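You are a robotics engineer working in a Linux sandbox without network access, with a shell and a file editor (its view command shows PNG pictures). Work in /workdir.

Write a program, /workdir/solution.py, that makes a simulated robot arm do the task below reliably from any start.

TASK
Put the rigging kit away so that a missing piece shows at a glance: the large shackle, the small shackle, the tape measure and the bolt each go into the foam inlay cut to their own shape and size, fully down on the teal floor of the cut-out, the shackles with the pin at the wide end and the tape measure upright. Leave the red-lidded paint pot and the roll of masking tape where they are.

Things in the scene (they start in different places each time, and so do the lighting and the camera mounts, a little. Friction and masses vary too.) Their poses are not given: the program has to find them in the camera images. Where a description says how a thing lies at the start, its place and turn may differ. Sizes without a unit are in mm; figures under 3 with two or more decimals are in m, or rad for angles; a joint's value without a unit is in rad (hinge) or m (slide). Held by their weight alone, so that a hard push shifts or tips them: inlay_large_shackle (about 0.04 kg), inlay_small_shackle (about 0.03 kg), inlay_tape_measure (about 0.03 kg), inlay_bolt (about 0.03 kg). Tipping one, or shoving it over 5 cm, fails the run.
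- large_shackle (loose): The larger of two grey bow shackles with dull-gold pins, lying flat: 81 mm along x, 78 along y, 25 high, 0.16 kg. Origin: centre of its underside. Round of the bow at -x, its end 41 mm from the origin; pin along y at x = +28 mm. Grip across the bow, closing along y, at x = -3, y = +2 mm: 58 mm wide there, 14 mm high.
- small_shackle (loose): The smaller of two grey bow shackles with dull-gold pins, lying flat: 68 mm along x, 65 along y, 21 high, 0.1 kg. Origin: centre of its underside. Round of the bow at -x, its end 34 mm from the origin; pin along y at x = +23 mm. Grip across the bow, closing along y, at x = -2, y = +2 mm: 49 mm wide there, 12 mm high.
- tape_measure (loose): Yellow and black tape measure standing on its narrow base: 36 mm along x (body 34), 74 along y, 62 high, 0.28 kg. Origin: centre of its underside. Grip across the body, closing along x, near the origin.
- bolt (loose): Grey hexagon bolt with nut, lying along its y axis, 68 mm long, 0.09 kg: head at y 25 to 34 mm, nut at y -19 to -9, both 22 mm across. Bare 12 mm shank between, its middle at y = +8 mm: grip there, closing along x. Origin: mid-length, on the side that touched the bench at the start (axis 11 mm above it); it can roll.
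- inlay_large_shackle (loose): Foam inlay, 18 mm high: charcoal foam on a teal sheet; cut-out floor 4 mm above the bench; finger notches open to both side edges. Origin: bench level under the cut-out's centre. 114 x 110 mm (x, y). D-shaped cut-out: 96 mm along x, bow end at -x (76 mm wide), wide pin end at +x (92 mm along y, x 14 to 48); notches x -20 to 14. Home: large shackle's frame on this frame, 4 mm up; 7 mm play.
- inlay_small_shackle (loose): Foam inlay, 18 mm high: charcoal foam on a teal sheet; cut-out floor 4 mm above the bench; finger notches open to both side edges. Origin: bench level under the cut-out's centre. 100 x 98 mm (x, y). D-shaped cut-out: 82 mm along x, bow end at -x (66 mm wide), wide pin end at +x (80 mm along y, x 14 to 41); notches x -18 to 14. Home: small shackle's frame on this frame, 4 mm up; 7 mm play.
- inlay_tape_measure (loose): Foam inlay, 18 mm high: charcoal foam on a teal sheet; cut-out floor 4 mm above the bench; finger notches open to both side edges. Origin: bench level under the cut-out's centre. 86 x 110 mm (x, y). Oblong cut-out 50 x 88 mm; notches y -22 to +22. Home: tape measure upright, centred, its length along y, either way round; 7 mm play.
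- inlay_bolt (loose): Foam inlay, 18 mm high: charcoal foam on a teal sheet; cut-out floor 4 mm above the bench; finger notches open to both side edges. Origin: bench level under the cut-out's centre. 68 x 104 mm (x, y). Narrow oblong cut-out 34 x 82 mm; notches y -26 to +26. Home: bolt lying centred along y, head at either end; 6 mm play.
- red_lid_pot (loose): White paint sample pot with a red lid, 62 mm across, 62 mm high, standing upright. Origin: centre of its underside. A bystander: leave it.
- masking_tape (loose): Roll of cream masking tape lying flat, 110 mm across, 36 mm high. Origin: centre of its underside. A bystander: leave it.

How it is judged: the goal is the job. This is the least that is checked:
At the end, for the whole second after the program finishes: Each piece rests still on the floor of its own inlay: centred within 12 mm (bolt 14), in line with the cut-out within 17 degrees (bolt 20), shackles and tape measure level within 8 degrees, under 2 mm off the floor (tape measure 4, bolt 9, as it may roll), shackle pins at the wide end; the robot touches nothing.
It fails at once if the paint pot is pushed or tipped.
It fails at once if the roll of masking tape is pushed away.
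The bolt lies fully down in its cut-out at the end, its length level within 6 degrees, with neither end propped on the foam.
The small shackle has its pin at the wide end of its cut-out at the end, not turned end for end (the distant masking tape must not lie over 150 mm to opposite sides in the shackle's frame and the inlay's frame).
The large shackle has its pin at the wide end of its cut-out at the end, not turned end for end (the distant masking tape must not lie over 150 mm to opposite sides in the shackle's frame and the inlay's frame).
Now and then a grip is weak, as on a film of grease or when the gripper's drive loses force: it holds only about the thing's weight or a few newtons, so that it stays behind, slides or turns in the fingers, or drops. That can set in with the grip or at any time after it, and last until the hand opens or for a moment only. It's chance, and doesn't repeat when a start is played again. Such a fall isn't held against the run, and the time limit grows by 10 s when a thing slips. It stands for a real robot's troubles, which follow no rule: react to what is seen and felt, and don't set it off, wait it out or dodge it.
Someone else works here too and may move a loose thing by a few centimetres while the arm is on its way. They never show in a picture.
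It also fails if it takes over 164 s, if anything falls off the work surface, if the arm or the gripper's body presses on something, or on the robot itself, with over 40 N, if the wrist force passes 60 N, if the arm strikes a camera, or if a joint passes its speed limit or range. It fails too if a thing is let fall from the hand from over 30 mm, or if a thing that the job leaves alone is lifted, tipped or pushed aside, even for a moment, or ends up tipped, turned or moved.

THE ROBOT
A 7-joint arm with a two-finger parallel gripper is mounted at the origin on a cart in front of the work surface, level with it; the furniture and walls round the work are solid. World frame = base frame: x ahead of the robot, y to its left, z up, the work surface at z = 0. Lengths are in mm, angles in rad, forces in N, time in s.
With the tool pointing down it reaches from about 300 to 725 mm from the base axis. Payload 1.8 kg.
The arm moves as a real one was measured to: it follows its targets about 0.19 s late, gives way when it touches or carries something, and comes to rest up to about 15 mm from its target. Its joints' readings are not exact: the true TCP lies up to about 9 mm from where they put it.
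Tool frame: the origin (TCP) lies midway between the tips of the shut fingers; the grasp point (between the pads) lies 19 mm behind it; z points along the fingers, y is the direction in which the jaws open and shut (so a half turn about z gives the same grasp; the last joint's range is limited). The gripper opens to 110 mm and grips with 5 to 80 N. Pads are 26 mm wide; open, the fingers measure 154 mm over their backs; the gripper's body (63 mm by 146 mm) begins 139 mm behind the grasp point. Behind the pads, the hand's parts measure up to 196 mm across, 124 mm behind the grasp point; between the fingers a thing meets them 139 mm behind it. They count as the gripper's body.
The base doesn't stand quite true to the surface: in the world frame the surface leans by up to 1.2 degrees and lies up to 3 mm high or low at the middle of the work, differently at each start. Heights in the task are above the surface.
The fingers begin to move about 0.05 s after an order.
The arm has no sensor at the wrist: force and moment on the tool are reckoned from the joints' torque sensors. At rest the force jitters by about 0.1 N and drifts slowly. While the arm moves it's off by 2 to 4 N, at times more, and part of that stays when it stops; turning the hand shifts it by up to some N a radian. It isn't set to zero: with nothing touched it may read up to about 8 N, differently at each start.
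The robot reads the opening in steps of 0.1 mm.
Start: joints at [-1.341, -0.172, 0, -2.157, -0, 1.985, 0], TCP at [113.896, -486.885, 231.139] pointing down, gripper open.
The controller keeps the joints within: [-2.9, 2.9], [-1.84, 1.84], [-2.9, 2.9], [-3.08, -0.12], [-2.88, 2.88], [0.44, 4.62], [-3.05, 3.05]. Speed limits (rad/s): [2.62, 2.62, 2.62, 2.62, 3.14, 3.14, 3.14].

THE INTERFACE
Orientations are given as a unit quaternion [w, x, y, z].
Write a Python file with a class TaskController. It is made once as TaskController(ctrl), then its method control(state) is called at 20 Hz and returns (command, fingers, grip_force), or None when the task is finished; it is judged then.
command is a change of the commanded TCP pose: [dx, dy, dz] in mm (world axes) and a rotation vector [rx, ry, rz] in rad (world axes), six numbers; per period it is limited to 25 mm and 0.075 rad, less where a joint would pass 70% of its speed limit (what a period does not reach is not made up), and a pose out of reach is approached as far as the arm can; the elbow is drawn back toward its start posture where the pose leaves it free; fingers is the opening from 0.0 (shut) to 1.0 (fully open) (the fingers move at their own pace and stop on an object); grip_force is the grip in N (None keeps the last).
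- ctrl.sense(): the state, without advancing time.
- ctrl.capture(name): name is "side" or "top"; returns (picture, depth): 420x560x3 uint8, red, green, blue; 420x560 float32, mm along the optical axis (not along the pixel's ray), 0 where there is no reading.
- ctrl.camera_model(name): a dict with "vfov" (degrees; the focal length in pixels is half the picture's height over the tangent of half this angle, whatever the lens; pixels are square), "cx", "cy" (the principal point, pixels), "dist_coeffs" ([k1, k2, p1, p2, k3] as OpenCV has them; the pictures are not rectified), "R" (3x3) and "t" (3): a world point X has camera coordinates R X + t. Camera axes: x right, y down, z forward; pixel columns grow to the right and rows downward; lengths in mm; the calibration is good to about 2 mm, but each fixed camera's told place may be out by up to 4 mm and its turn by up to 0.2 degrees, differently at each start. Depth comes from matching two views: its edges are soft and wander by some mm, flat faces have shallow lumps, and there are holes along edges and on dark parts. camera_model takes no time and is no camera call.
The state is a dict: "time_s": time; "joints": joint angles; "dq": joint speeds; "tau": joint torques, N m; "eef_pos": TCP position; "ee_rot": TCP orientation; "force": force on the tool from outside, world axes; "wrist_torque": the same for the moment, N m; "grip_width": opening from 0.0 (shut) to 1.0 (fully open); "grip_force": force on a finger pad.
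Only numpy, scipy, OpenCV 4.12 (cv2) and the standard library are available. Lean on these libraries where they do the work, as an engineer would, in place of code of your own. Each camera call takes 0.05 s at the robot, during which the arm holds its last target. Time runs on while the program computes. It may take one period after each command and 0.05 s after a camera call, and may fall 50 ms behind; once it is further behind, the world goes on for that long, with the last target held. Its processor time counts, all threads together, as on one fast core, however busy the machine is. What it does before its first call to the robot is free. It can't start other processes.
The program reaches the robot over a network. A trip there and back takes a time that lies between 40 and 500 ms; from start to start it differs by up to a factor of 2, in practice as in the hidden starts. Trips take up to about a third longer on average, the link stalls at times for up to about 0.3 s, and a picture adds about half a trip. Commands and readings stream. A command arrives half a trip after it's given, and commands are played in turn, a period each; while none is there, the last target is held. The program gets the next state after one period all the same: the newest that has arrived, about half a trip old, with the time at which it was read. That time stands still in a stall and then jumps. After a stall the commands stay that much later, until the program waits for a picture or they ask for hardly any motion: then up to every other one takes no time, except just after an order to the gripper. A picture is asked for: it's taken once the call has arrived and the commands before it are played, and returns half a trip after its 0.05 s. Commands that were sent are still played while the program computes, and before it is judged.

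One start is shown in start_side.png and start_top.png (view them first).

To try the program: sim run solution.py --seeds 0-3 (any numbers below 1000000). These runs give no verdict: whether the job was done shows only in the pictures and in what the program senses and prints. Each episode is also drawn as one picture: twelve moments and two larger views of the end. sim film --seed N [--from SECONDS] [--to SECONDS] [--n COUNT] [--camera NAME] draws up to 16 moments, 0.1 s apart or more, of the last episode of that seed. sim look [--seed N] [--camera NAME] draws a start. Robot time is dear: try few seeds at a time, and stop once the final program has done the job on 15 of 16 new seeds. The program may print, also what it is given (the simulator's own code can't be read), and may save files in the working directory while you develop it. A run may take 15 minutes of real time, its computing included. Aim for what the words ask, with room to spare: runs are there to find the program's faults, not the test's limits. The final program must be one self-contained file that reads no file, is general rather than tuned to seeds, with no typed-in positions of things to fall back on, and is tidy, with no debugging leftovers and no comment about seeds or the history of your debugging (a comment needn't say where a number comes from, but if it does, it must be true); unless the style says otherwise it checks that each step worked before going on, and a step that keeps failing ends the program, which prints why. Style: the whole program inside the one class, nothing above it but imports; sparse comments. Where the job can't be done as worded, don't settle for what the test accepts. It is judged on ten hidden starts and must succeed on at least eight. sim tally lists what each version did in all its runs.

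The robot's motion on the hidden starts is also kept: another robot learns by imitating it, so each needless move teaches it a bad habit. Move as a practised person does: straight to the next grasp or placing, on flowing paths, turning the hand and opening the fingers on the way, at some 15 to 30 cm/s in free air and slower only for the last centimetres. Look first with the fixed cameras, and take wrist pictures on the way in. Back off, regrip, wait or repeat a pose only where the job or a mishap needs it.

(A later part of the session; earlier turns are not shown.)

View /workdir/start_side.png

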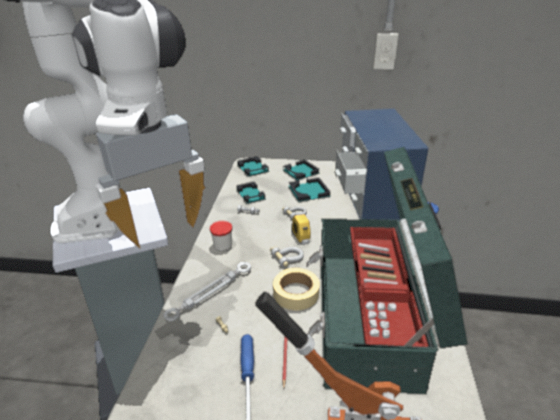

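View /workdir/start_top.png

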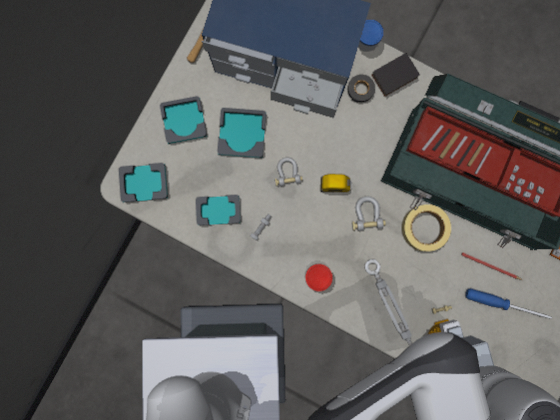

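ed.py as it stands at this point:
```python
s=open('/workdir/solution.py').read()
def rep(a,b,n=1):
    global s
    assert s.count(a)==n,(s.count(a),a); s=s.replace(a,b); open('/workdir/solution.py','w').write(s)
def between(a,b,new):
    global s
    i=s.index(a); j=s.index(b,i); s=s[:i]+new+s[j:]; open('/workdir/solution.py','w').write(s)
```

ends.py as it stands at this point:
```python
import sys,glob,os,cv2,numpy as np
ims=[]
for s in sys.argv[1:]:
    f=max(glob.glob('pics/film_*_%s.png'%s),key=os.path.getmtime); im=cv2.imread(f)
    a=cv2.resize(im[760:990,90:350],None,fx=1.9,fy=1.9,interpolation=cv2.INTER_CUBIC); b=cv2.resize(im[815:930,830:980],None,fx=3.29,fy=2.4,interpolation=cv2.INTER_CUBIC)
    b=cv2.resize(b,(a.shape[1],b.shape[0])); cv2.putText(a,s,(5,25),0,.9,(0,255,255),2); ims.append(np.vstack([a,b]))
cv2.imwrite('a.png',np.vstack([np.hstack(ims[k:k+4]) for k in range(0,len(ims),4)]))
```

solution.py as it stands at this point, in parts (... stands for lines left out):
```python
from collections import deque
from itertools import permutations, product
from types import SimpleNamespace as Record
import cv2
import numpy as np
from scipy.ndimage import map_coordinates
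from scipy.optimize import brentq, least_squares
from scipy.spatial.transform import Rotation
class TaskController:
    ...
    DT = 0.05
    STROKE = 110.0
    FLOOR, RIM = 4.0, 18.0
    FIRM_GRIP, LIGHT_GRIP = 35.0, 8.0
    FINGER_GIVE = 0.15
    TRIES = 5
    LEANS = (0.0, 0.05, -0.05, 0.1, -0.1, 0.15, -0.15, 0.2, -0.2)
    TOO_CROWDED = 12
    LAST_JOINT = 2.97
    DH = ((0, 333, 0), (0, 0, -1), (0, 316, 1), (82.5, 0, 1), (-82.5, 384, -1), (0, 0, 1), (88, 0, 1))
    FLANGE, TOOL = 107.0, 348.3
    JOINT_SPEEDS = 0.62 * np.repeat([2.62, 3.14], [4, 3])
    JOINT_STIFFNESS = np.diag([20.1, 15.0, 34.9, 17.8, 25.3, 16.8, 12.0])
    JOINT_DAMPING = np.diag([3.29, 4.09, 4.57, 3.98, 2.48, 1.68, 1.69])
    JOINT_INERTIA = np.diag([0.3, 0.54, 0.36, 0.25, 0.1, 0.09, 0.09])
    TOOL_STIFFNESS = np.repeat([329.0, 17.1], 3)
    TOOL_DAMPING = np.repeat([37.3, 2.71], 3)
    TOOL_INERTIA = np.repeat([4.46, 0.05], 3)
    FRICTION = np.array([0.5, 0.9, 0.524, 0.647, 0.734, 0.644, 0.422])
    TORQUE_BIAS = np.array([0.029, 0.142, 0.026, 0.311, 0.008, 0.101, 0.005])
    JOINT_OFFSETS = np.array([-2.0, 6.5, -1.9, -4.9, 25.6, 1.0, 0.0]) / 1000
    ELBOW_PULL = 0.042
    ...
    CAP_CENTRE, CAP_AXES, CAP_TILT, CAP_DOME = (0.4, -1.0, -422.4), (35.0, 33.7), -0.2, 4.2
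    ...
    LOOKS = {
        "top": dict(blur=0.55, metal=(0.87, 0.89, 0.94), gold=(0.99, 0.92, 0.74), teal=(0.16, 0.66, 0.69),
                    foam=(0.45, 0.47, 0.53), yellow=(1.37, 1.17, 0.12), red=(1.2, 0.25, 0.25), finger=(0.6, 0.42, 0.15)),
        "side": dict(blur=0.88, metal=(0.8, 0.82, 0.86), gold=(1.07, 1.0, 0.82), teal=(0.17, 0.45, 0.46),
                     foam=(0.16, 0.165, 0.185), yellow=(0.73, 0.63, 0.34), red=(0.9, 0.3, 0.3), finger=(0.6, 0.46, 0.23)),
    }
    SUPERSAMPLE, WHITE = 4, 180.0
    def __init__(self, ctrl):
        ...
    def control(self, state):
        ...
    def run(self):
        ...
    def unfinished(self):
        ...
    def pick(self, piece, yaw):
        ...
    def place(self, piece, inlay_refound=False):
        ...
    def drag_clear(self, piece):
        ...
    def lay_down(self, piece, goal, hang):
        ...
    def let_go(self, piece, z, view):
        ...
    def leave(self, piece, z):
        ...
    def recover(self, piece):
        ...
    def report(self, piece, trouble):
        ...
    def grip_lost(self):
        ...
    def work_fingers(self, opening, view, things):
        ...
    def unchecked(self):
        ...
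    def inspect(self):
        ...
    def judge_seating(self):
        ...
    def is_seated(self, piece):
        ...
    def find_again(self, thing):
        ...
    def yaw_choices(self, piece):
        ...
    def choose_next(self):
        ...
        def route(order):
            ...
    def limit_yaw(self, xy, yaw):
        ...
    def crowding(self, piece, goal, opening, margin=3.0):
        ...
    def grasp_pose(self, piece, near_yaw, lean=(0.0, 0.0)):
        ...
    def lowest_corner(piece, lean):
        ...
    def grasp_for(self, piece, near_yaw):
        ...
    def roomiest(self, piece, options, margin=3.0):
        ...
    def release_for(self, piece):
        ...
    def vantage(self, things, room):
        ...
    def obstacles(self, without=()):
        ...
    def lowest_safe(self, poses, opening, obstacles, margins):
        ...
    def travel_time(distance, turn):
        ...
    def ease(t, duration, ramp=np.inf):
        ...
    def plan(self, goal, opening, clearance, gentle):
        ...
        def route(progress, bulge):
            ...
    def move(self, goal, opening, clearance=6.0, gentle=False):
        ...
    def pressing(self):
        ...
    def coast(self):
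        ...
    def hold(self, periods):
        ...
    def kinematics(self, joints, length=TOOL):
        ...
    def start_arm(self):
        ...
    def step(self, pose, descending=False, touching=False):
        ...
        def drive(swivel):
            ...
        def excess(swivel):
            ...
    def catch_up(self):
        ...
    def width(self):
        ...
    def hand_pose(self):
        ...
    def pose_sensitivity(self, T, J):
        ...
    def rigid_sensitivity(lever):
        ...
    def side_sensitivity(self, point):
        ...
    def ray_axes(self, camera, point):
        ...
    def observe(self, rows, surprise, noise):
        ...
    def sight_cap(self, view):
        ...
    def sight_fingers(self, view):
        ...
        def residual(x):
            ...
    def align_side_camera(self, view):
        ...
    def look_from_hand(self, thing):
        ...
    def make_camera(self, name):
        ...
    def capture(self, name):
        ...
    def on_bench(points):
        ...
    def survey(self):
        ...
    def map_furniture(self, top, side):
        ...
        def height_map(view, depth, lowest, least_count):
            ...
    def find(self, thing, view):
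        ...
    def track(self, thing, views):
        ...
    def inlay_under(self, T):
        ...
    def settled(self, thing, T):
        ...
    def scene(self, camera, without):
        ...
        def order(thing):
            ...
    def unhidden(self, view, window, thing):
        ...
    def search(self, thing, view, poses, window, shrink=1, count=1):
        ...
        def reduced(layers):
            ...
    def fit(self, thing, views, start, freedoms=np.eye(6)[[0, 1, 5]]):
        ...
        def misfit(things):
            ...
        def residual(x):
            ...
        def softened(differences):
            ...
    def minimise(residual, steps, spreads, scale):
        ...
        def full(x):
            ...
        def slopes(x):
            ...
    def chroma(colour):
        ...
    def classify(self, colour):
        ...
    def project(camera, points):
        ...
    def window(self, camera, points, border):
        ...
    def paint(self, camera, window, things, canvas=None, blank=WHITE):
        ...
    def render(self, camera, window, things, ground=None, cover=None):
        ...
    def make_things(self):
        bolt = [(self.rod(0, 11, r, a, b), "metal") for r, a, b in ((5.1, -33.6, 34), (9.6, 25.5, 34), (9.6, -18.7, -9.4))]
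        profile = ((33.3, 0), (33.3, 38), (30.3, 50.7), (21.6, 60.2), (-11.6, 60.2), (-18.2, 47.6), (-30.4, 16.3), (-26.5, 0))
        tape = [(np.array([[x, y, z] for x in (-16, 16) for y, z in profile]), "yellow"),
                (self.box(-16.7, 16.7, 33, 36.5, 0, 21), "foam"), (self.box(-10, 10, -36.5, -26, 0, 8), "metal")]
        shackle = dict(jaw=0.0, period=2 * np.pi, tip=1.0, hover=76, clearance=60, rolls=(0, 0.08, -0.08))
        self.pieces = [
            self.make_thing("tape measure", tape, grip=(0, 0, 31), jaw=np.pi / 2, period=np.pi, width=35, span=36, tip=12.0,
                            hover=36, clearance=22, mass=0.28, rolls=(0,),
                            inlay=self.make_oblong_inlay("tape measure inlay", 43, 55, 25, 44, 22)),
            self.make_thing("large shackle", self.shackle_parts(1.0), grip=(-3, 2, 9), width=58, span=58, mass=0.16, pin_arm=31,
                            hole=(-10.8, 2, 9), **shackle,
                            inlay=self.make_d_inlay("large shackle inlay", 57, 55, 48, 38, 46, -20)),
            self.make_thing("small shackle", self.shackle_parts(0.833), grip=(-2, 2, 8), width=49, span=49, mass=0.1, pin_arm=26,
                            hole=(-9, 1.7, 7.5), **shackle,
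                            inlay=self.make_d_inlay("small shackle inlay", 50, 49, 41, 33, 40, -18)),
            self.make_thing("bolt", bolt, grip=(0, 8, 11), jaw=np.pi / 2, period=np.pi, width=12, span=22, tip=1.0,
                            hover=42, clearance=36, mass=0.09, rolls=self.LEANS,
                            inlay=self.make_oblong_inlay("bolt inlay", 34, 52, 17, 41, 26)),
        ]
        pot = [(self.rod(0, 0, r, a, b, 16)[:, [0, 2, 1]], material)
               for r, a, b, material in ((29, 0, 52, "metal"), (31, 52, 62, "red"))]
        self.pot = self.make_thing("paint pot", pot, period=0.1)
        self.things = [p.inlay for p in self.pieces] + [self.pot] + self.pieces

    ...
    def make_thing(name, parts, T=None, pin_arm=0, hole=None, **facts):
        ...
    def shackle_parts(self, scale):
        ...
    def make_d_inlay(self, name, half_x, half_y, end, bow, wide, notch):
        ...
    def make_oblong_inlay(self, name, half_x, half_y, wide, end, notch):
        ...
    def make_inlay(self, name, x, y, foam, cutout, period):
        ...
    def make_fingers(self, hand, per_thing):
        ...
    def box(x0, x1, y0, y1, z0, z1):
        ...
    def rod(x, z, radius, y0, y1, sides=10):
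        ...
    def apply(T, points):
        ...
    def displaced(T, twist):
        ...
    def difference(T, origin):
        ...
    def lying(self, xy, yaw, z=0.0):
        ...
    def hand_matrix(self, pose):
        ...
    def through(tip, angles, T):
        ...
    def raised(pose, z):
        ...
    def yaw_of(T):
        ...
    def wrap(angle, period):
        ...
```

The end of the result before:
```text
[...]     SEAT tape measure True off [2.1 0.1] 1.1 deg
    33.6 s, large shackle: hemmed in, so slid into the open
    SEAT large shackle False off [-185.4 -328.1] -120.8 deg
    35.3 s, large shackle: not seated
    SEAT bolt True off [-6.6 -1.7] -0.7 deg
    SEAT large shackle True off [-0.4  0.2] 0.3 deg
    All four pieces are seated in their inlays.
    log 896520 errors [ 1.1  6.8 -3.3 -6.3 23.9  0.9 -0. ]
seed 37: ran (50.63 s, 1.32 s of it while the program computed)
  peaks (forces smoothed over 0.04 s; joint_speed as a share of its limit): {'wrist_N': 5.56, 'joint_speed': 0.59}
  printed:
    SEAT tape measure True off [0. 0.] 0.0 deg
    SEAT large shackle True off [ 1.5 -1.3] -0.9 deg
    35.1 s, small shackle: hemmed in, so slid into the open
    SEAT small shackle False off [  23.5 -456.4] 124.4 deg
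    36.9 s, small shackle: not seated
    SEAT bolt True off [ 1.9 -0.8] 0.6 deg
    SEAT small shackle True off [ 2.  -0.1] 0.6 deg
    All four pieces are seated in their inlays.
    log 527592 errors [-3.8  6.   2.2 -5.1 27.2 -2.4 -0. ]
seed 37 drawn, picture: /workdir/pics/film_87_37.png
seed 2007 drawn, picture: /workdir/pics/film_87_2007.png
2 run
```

```bash
cd /workdir && for k in 896520 527592; do awk '$1>27.5' data/r_$k.txt | grep -E "move|hand err|shackle  .*top" | head -22; echo; done; sim film --seed 2007 --from 29.5 --to 38.5 --n 12 --camera side; cp pics/$(ls -t pics | head -1) b.png
```

View /workdir/b.png

```text
 28.0   top: hand err [ 0.9 -0.7 -0.6 -1.1 -1.5 -0.1] w 11.6 gf 35.0 F [-1.8 -2.9  0.9]
 28.1     fit large shackle        top      d [-0.   0.2  0. ] [ 0.  0. -0.] sc 0.92 vis 1.00
 28.2 move [ 528.59 -382.1    48.     -2.16    0.      0.  ] open 0 {'clearance': 22}
 30.3 move [ 528.59 -382.1     2.5    -2.16    0.      0.  ] open 0 {'gentle': True}
 31.8   top: hand err [ 0.7 -0.6 -0.9 -2.6  0.   1. ] w 0.4 gf 0.0 F [ 0.6 -1.8  2.1]
 31.8 move [ 528.59 -262.1     2.5    -2.16    0.      0.  ] open 0 {'gentle': True}
 32.9 move [ 528.59 -262.1    35.     -2.16    0.      0.  ] open 0 {'gentle': True}
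 33.6 move [ 578.34 -141.99  100.     -2.16    0.      0.  ] open 0 {'clearance': 25}
 35.3   top: hand err [ 0.2  0.1 -1.6 -1.2  1.8  0.6] w 0.4 gf 0.0 F [ 0.4 -2.9  0.2]
 35.3     fit small shackle        top      d [0. 0. 0.] [0. 0. 0.] sc 0.00 vis 0.00
 35.3     fit large shackle        top      d [-3.  1.  0.] [0.   0.   0.06] sc 0.97 vis 1.00
 35.3 move [ 530.67 -271.73   48.     -2.03    0.      0.  ] open 80 {'clearance': 22}
 37.1   side: hand err [-0.4  0.6 -2.1  1.3 -0.3 -0.7] w 80.0 gf 0.0 F [-0.7 -0.4  1.1]
 37.1 move [ 530.67 -271.73    1.     -2.03    0.      0.  ] open 80 {'gentle': True}
 38.6   top: hand err [-0.1  1.2 -1.   0.6  0.4  1. ] w 80.0 gf 0.0 F [ 0.6 -3.   2.2]
 38.9 move [682.71  69.93  80.     0.07   0.     0.  ] open 0 {'clearance': 60}
 41.6   side: hand err [ 0.9 -1.1 -0.2 -1.9 -1.2 -2. ] w 55.2 gf 35.8 F [-2.9 -4.2 -0. ]
 41.6 move [682.71  69.93   4.     0.07   0.     0.  ] open 0 {'gentle': True}
 43.5   top: hand err [-0.3 -0.1  0.7 -0.6  0.3 -0.1] w 55.2 gf 35.8 F [-1.8 -3.7  1.4]
 43.8 move [507.18 142.64 100.     0.07   0.     0.  ] open 72 {'clearance': 15}
 45.6   top: hand err [ 0.4 -0.6 -1.1 -1.1  0.6 -1.4] w 72.0 gf 0.0 F [-0.3 -4.5  0.9]
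 45.6     fit large shackle        top      d [-0.2  0.3  0. ] [0. 0. 0.] sc 0.85 vis 1.00

 27.7   side: hand err [-1.2  0.5 -0.5 -0.4  0.7 -0.4] w 13.6 gf 35.0 F [ 5.  -0.9 -3.7]
 27.7 move [ 406.78 -143.29    4.      1.45    0.      0.  ] open 0 {'gentle': True}
 29.3   top: hand err [ 1.2 -1.  -0.5  0.6 -1.1 -1.4] w 13.6 gf 35.0 F [ 3.5 -0.2 -0.6]
 29.4     fit small shackle        top      d [-0.1  0.   0. ] [0. 0. 0.] sc 0.97 vis 1.00
 29.5 move [ 624.39 -302.16   48.     -0.12   -0.1     0.  ] open 0 {'clearance': 22}
 31.6 move [ 624.39 -302.16    2.5    -0.12   -0.1     0.  ] open 0 {'gentle': True}
 33.3   top: hand err [-0.3 -1.3 -0.8 -3.3  0.8  2.4] w 0.4 gf 0.2 F [ 0.  -1.1 -2.9]
 33.3 move [ 504.39 -302.16    2.5    -0.12   -0.1     0.  ] open 0 {'gentle': True}
 34.4 move [ 504.39 -302.16   35.     -0.12   -0.1     0.  ] open 0 {'gentle': True}
 35.1 move [ 565.62 -154.33  100.     -0.12   -0.      0.  ] open 0 {'clearance': 25}
 36.9   top: hand err [ 1.  -0.2 -1.  -1.3  0.8  0.5] w 0.4 gf 0.0 F [-0.5 -1.2 -1.9]
 36.9     fit large shackle        top      d [0.1 0.  0. ] [0. 0. 0.] sc 0.93 vis 0.96
 36.9     fit small shackle        top      d [-2.3 -1.4  0. ] [ 0.   0.  -0.1] sc 0.96 vis 1.00
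 36.9 move [ 503.68 -298.63   48.      1.99    0.      0.  ] open 71 {'clearance': 22}
 39.7   side: hand err [ 0.4  1.5 -1.6  0.5  0.9  2.7] w 71.0 gf 0.0 F [ 4.8  1.2 -2.6]
 40.0   top: hand err [ 0.4  1.1 -1.5  0.2  0.7  2.2] w 71.0 gf 0.0 F [ 5.   1.5 -2.5]
 40.0     fit small shackle        side+top d [-0.5 -1.1  0. ] [0.   0.   0.04] sc 0.92 vis 0.92
 40.0 move [ 503.68 -298.63    1.      1.99    0.      0.  ] open 71 {'gentle': True}
 41.7   top: hand err [ 0.8 -0.4 -0.8 -3.  -0.7  1.4] w 71.0 gf 0.0 F [ 5.4  2.1 -4. ]
 42.1 move [560.07 159.83  80.    -0.18   0.     0.  ] open 0 {'clearance': 60}
 44.9   side: hand err [ 1.3 -1.  -1.1 -1.9  0.3 -0.6] w 48.2 gf 35.0 F [-1.8 -1.  -2.3]
 44.9 move [560.07 159.83   4.    -0.18   0.     0.  ] open 0 {'gentle': True}

picture: /workdir/pics/part_7_2007.png
```

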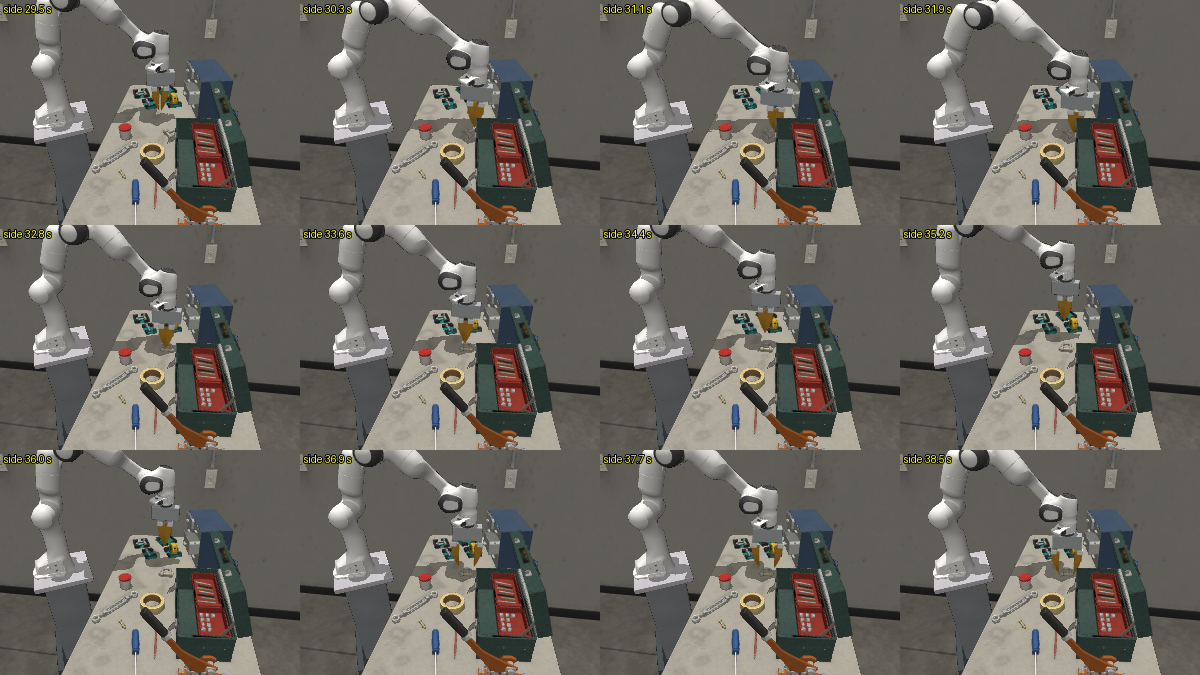

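```bash
cd /workdir && python - <<'E'
from ed import *
rep("large shackle\", self.shackle_parts(1.0), grip=(-3, 2, 9), width=58, span=58, mass=0.16, pin_arm=31,\n                            hole=(-10.8, 2, 9), **shackle,\n                            inlay=","large shackle\", self.shackle_parts(1.0), grip=(-3, 2, 9), width=58, span=58, mass=0.16,\n                            pin_arm=31, hole=(-10.8, 2, 9), **shackle,\n                            inlay=")
rep("mass=0.1, pin_arm=26,\n                            hole=","mass=0.1,\n                            pin_arm=26, hole=")
E
awk 'length>130{print NR": "$0}' solution.py; grep -nE "print|open\(|pickle|STEEP|pull_clear|lift" solution.py; sed -n 1,60p solution.py; md5sum solution.py; export OMP_NUM_THREADS=1; sim run solution.py --seeds 3000-3007; python ends.py 3000 3001 3002 3003 3004 3005 3006 3007
```

View /workdir/a.png

```text
74:            print("Stopping:", reason)
86:                print("All four pieces are seated in their inlays.")
236:        print(f"{self.state['time_s']:.1f} s, {piece.name}: {trouble}")
from collections import deque
from itertools import permutations, product
from types import SimpleNamespace as Record

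import cv2
import numpy as np
from scipy.ndimage import map_coordinates
from scipy.optimize import brentq, least_squares
from scipy.spatial.transform import Rotation


class TaskController:
    """Puts the rigging kit into its inlays.

    Things are found by fitting rendered models to the pictures. Poses are in the bench frame
    (z = 0 on the surface). A hand pose is (x, y, z, yaw, pitch, roll), where x and y are the spot
    on the bench at which the fingers point and z is the height of their tips.
    """

    DT = 0.05
    STROKE = 110.0
    FLOOR, RIM = 4.0, 18.0
    FIRM_GRIP, LIGHT_GRIP = 35.0, 8.0
    FINGER_GIVE = 0.15
    TRIES = 5
    LEANS = (0.0, 0.05, -0.05, 0.1, -0.1, 0.15, -0.15, 0.2, -0.2)
    TOO_CROWDED = 12
    LAST_JOINT = 2.97

    DH = ((0, 333, 0), (0, 0, -1), (0, 316, 1), (82.5, 0, 1), (-82.5, 384, -1), (0, 0, 1), (88, 0, 1))
    FLANGE, TOOL = 107.0, 348.3
    JOINT_SPEEDS = 0.62 * np.repeat([2.62, 3.14], [4, 3])
    JOINT_STIFFNESS = np.diag([20.1, 15.0, 34.9, 17.8, 25.3, 16.8, 12.0])
    JOINT_DAMPING = np.diag([3.29, 4.09, 4.57, 3.98, 2.48, 1.68, 1.69])
    JOINT_INERTIA = np.diag([0.3, 0.54, 0.36, 0.25, 0.1, 0.09, 0.09])
    TOOL_STIFFNESS = np.repeat([329.0, 17.1], 3)
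    TOOL_DAMPING = np.repeat([37.3, 2.71], 3)
    TOOL_INERTIA = np.repeat([4.46, 0.05], 3)
    FRICTION = np.array([0.5, 0.9, 0.524, 0.647, 0.734, 0.644, 0.422])
    TORQUE_BIAS = np.array([0.029, 0.142, 0.026, 0.311, 0.008, 0.101, 0.005])
    JOINT_OFFSETS = np.array([-2.0, 6.5, -1.9, -4.9, 25.6, 1.0, 0.0]) / 1000
    ELBOW_PULL = 0.042

    # The dark oval cap on the wrist, in the tool frame with the last joint at zero.
    CAP_CENTRE, CAP_AXES, CAP_TILT, CAP_DOME = (0.4, -1.0, -422.4), (35.0, 33.7), -0.2, 4.2

    # Colours are relative to the bench's.
    LOOKS = {
        "top": dict(blur=0.55, metal=(0.87, 0.89, 0.94), gold=(0.99, 0.92, 0.74), teal=(0.16, 0.66, 0.69),
                    foam=(0.45, 0.47, 0.53), yellow=(1.37, 1.17, 0.12), red=(1.2, 0.25, 0.25), finger=(0.6, 0.42, 0.15)),
        "side": dict(blur=0.88, metal=(0.8, 0.82, 0.86), gold=(1.07, 1.0, 0.82), teal=(0.17, 0.45, 0.46),
                     foam=(0.16, 0.165, 0.185), yellow=(0.73, 0.63, 0.34), red=(0.9, 0.3, 0.3), finger=(0.6, 0.46, 0.23)),
    }
    SUPERSAMPLE, WHITE = 4, 180.0

    def __init__(self, ctrl):
        self.ctrl = ctrl
        self.make_things()
        self.cameras = {name: self.make_camera(name) for name in ("top", "side")}
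        # Unknowns: 7 joint offsets, shift and turn of the base and of the side camera, depth offset.
7c89f4509caabfde06923144e729ba23  solution.py
seed 3000: ran (45.24 s, 1.25 s of it while the program computed)
  peaks (forces smoothed over 0.04 s; joint_speed as a share of its limit): {'wrist_N': 4.92, 'joint_speed': 0.51}; upsets: ['large_shackle was moved 17 mm at 3.0 s']
  printed:
    All four pieces are seated in their inlays.
seed 3001: ran (44.63 s, 1.17 s of it while the program computed)
  peaks (forces smoothed over 0.04 s; joint_speed as a share of its limit): {'wrist_N': 10.08, 'joint_speed': 0.38}
  printed:
    All four pieces are seated in their inlays.
seed 3002: ran (42.25 s, 1.21 s of it while the program computed)
  peaks (forces smoothed over 0.04 s; joint_speed as a share of its limit): {'wrist_N': 7.27, 'joint_speed': 0.57}
  printed:
    All four pieces are seated in their inlays.
seed 3003: ran (42.72 s, 1.33 s of it while the program computed)
  peaks (forces smoothed over 0.04 s; joint_speed as a share of its limit): {'wrist_N': 4.85, 'joint_speed': 0.42}
  printed:
    All four pieces are seated in their inlays.
seed 3004: ran (70.8 s, 2.18 s of it while the program computed)
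  peaks (forces smoothed over 0.04 s; joint_speed as a share of its limit): {'wrist_N': 8.62, 'joint_speed': 0.5}
  printed:
    39.8 s, bolt: the fingers met something on the way down
    42.0 s, bolt: not seated
    46.4 s, bolt: the fingers met something on the way down
    48.7 s, bolt: not seated
    53.3 s, bolt: the fingers met something on the way down
    55.7 s, bolt: not seated
    60.1 s, bolt: the fingers met something on the way down
    62.4 s, bolt: not seated
    67.0 s, bolt: the fingers met something on the way down
    69.2 s, bolt: not seated
    Stopping: the bolt is still not seated after 5 tries
seed 3005: ran (42.93 s, 1.06 s of it while the program computed)
  peaks (forces smoothed over 0.04 s; joint_speed as a share of its limit): {'wrist_N': 8.56, 'joint_speed': 0.45}; upsets: ['large_shackle was moved 35 mm at 5.1 s']
  printed:
    All four pieces are seated in their inlays.
seed 3006: ran (49.54 s, 1.26 s of it while the program computed)
  peaks (forces smoothed over 0.04 s; joint_speed as a share of its limit): {'wrist_N': 11.12, 'joint_speed': 0.41}; upsets: ['large_shackle was moved 27 mm at 3.3 s']
  printed:
    20.7 s, tape measure: stopped 11 mm above the floor
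    All four pieces are seated in their inlays.
seed 3007: ran (47.55 s, 1.24 s of it while the program computed)
  peaks (forces smoothed over 0.04 s; joint_speed as a share of its limit): {'wrist_N': 13.49, 'joint_speed': 0.6}; upsets: ['large_shackle was moved 22 mm at 7.6 s']
  printed:
    19.6 s, tape measure: stopped 11 mm above the floor
    All four pieces are seated in their inlays.
seed 3000 drawn, picture: /workdir/pics/film_95_3000.png
seed 3001 drawn, picture: /workdir/pics/film_95_3001.png
seed 3002 drawn, picture: /workdir/pics/film_95_3002.png
seed 3003 drawn, picture: /workdir/pics/film_95_3003.png
seed 3004 drawn, picture: /workdir/pics/film_95_3004.png
seed 3005 drawn, picture: /workdir/pics/film_95_3005.png
seed 3006 drawn, picture: /workdir/pics/film_95_3006.png
seed 3007 drawn, picture: /workdir/pics/film_95_3007.png
8 run
```

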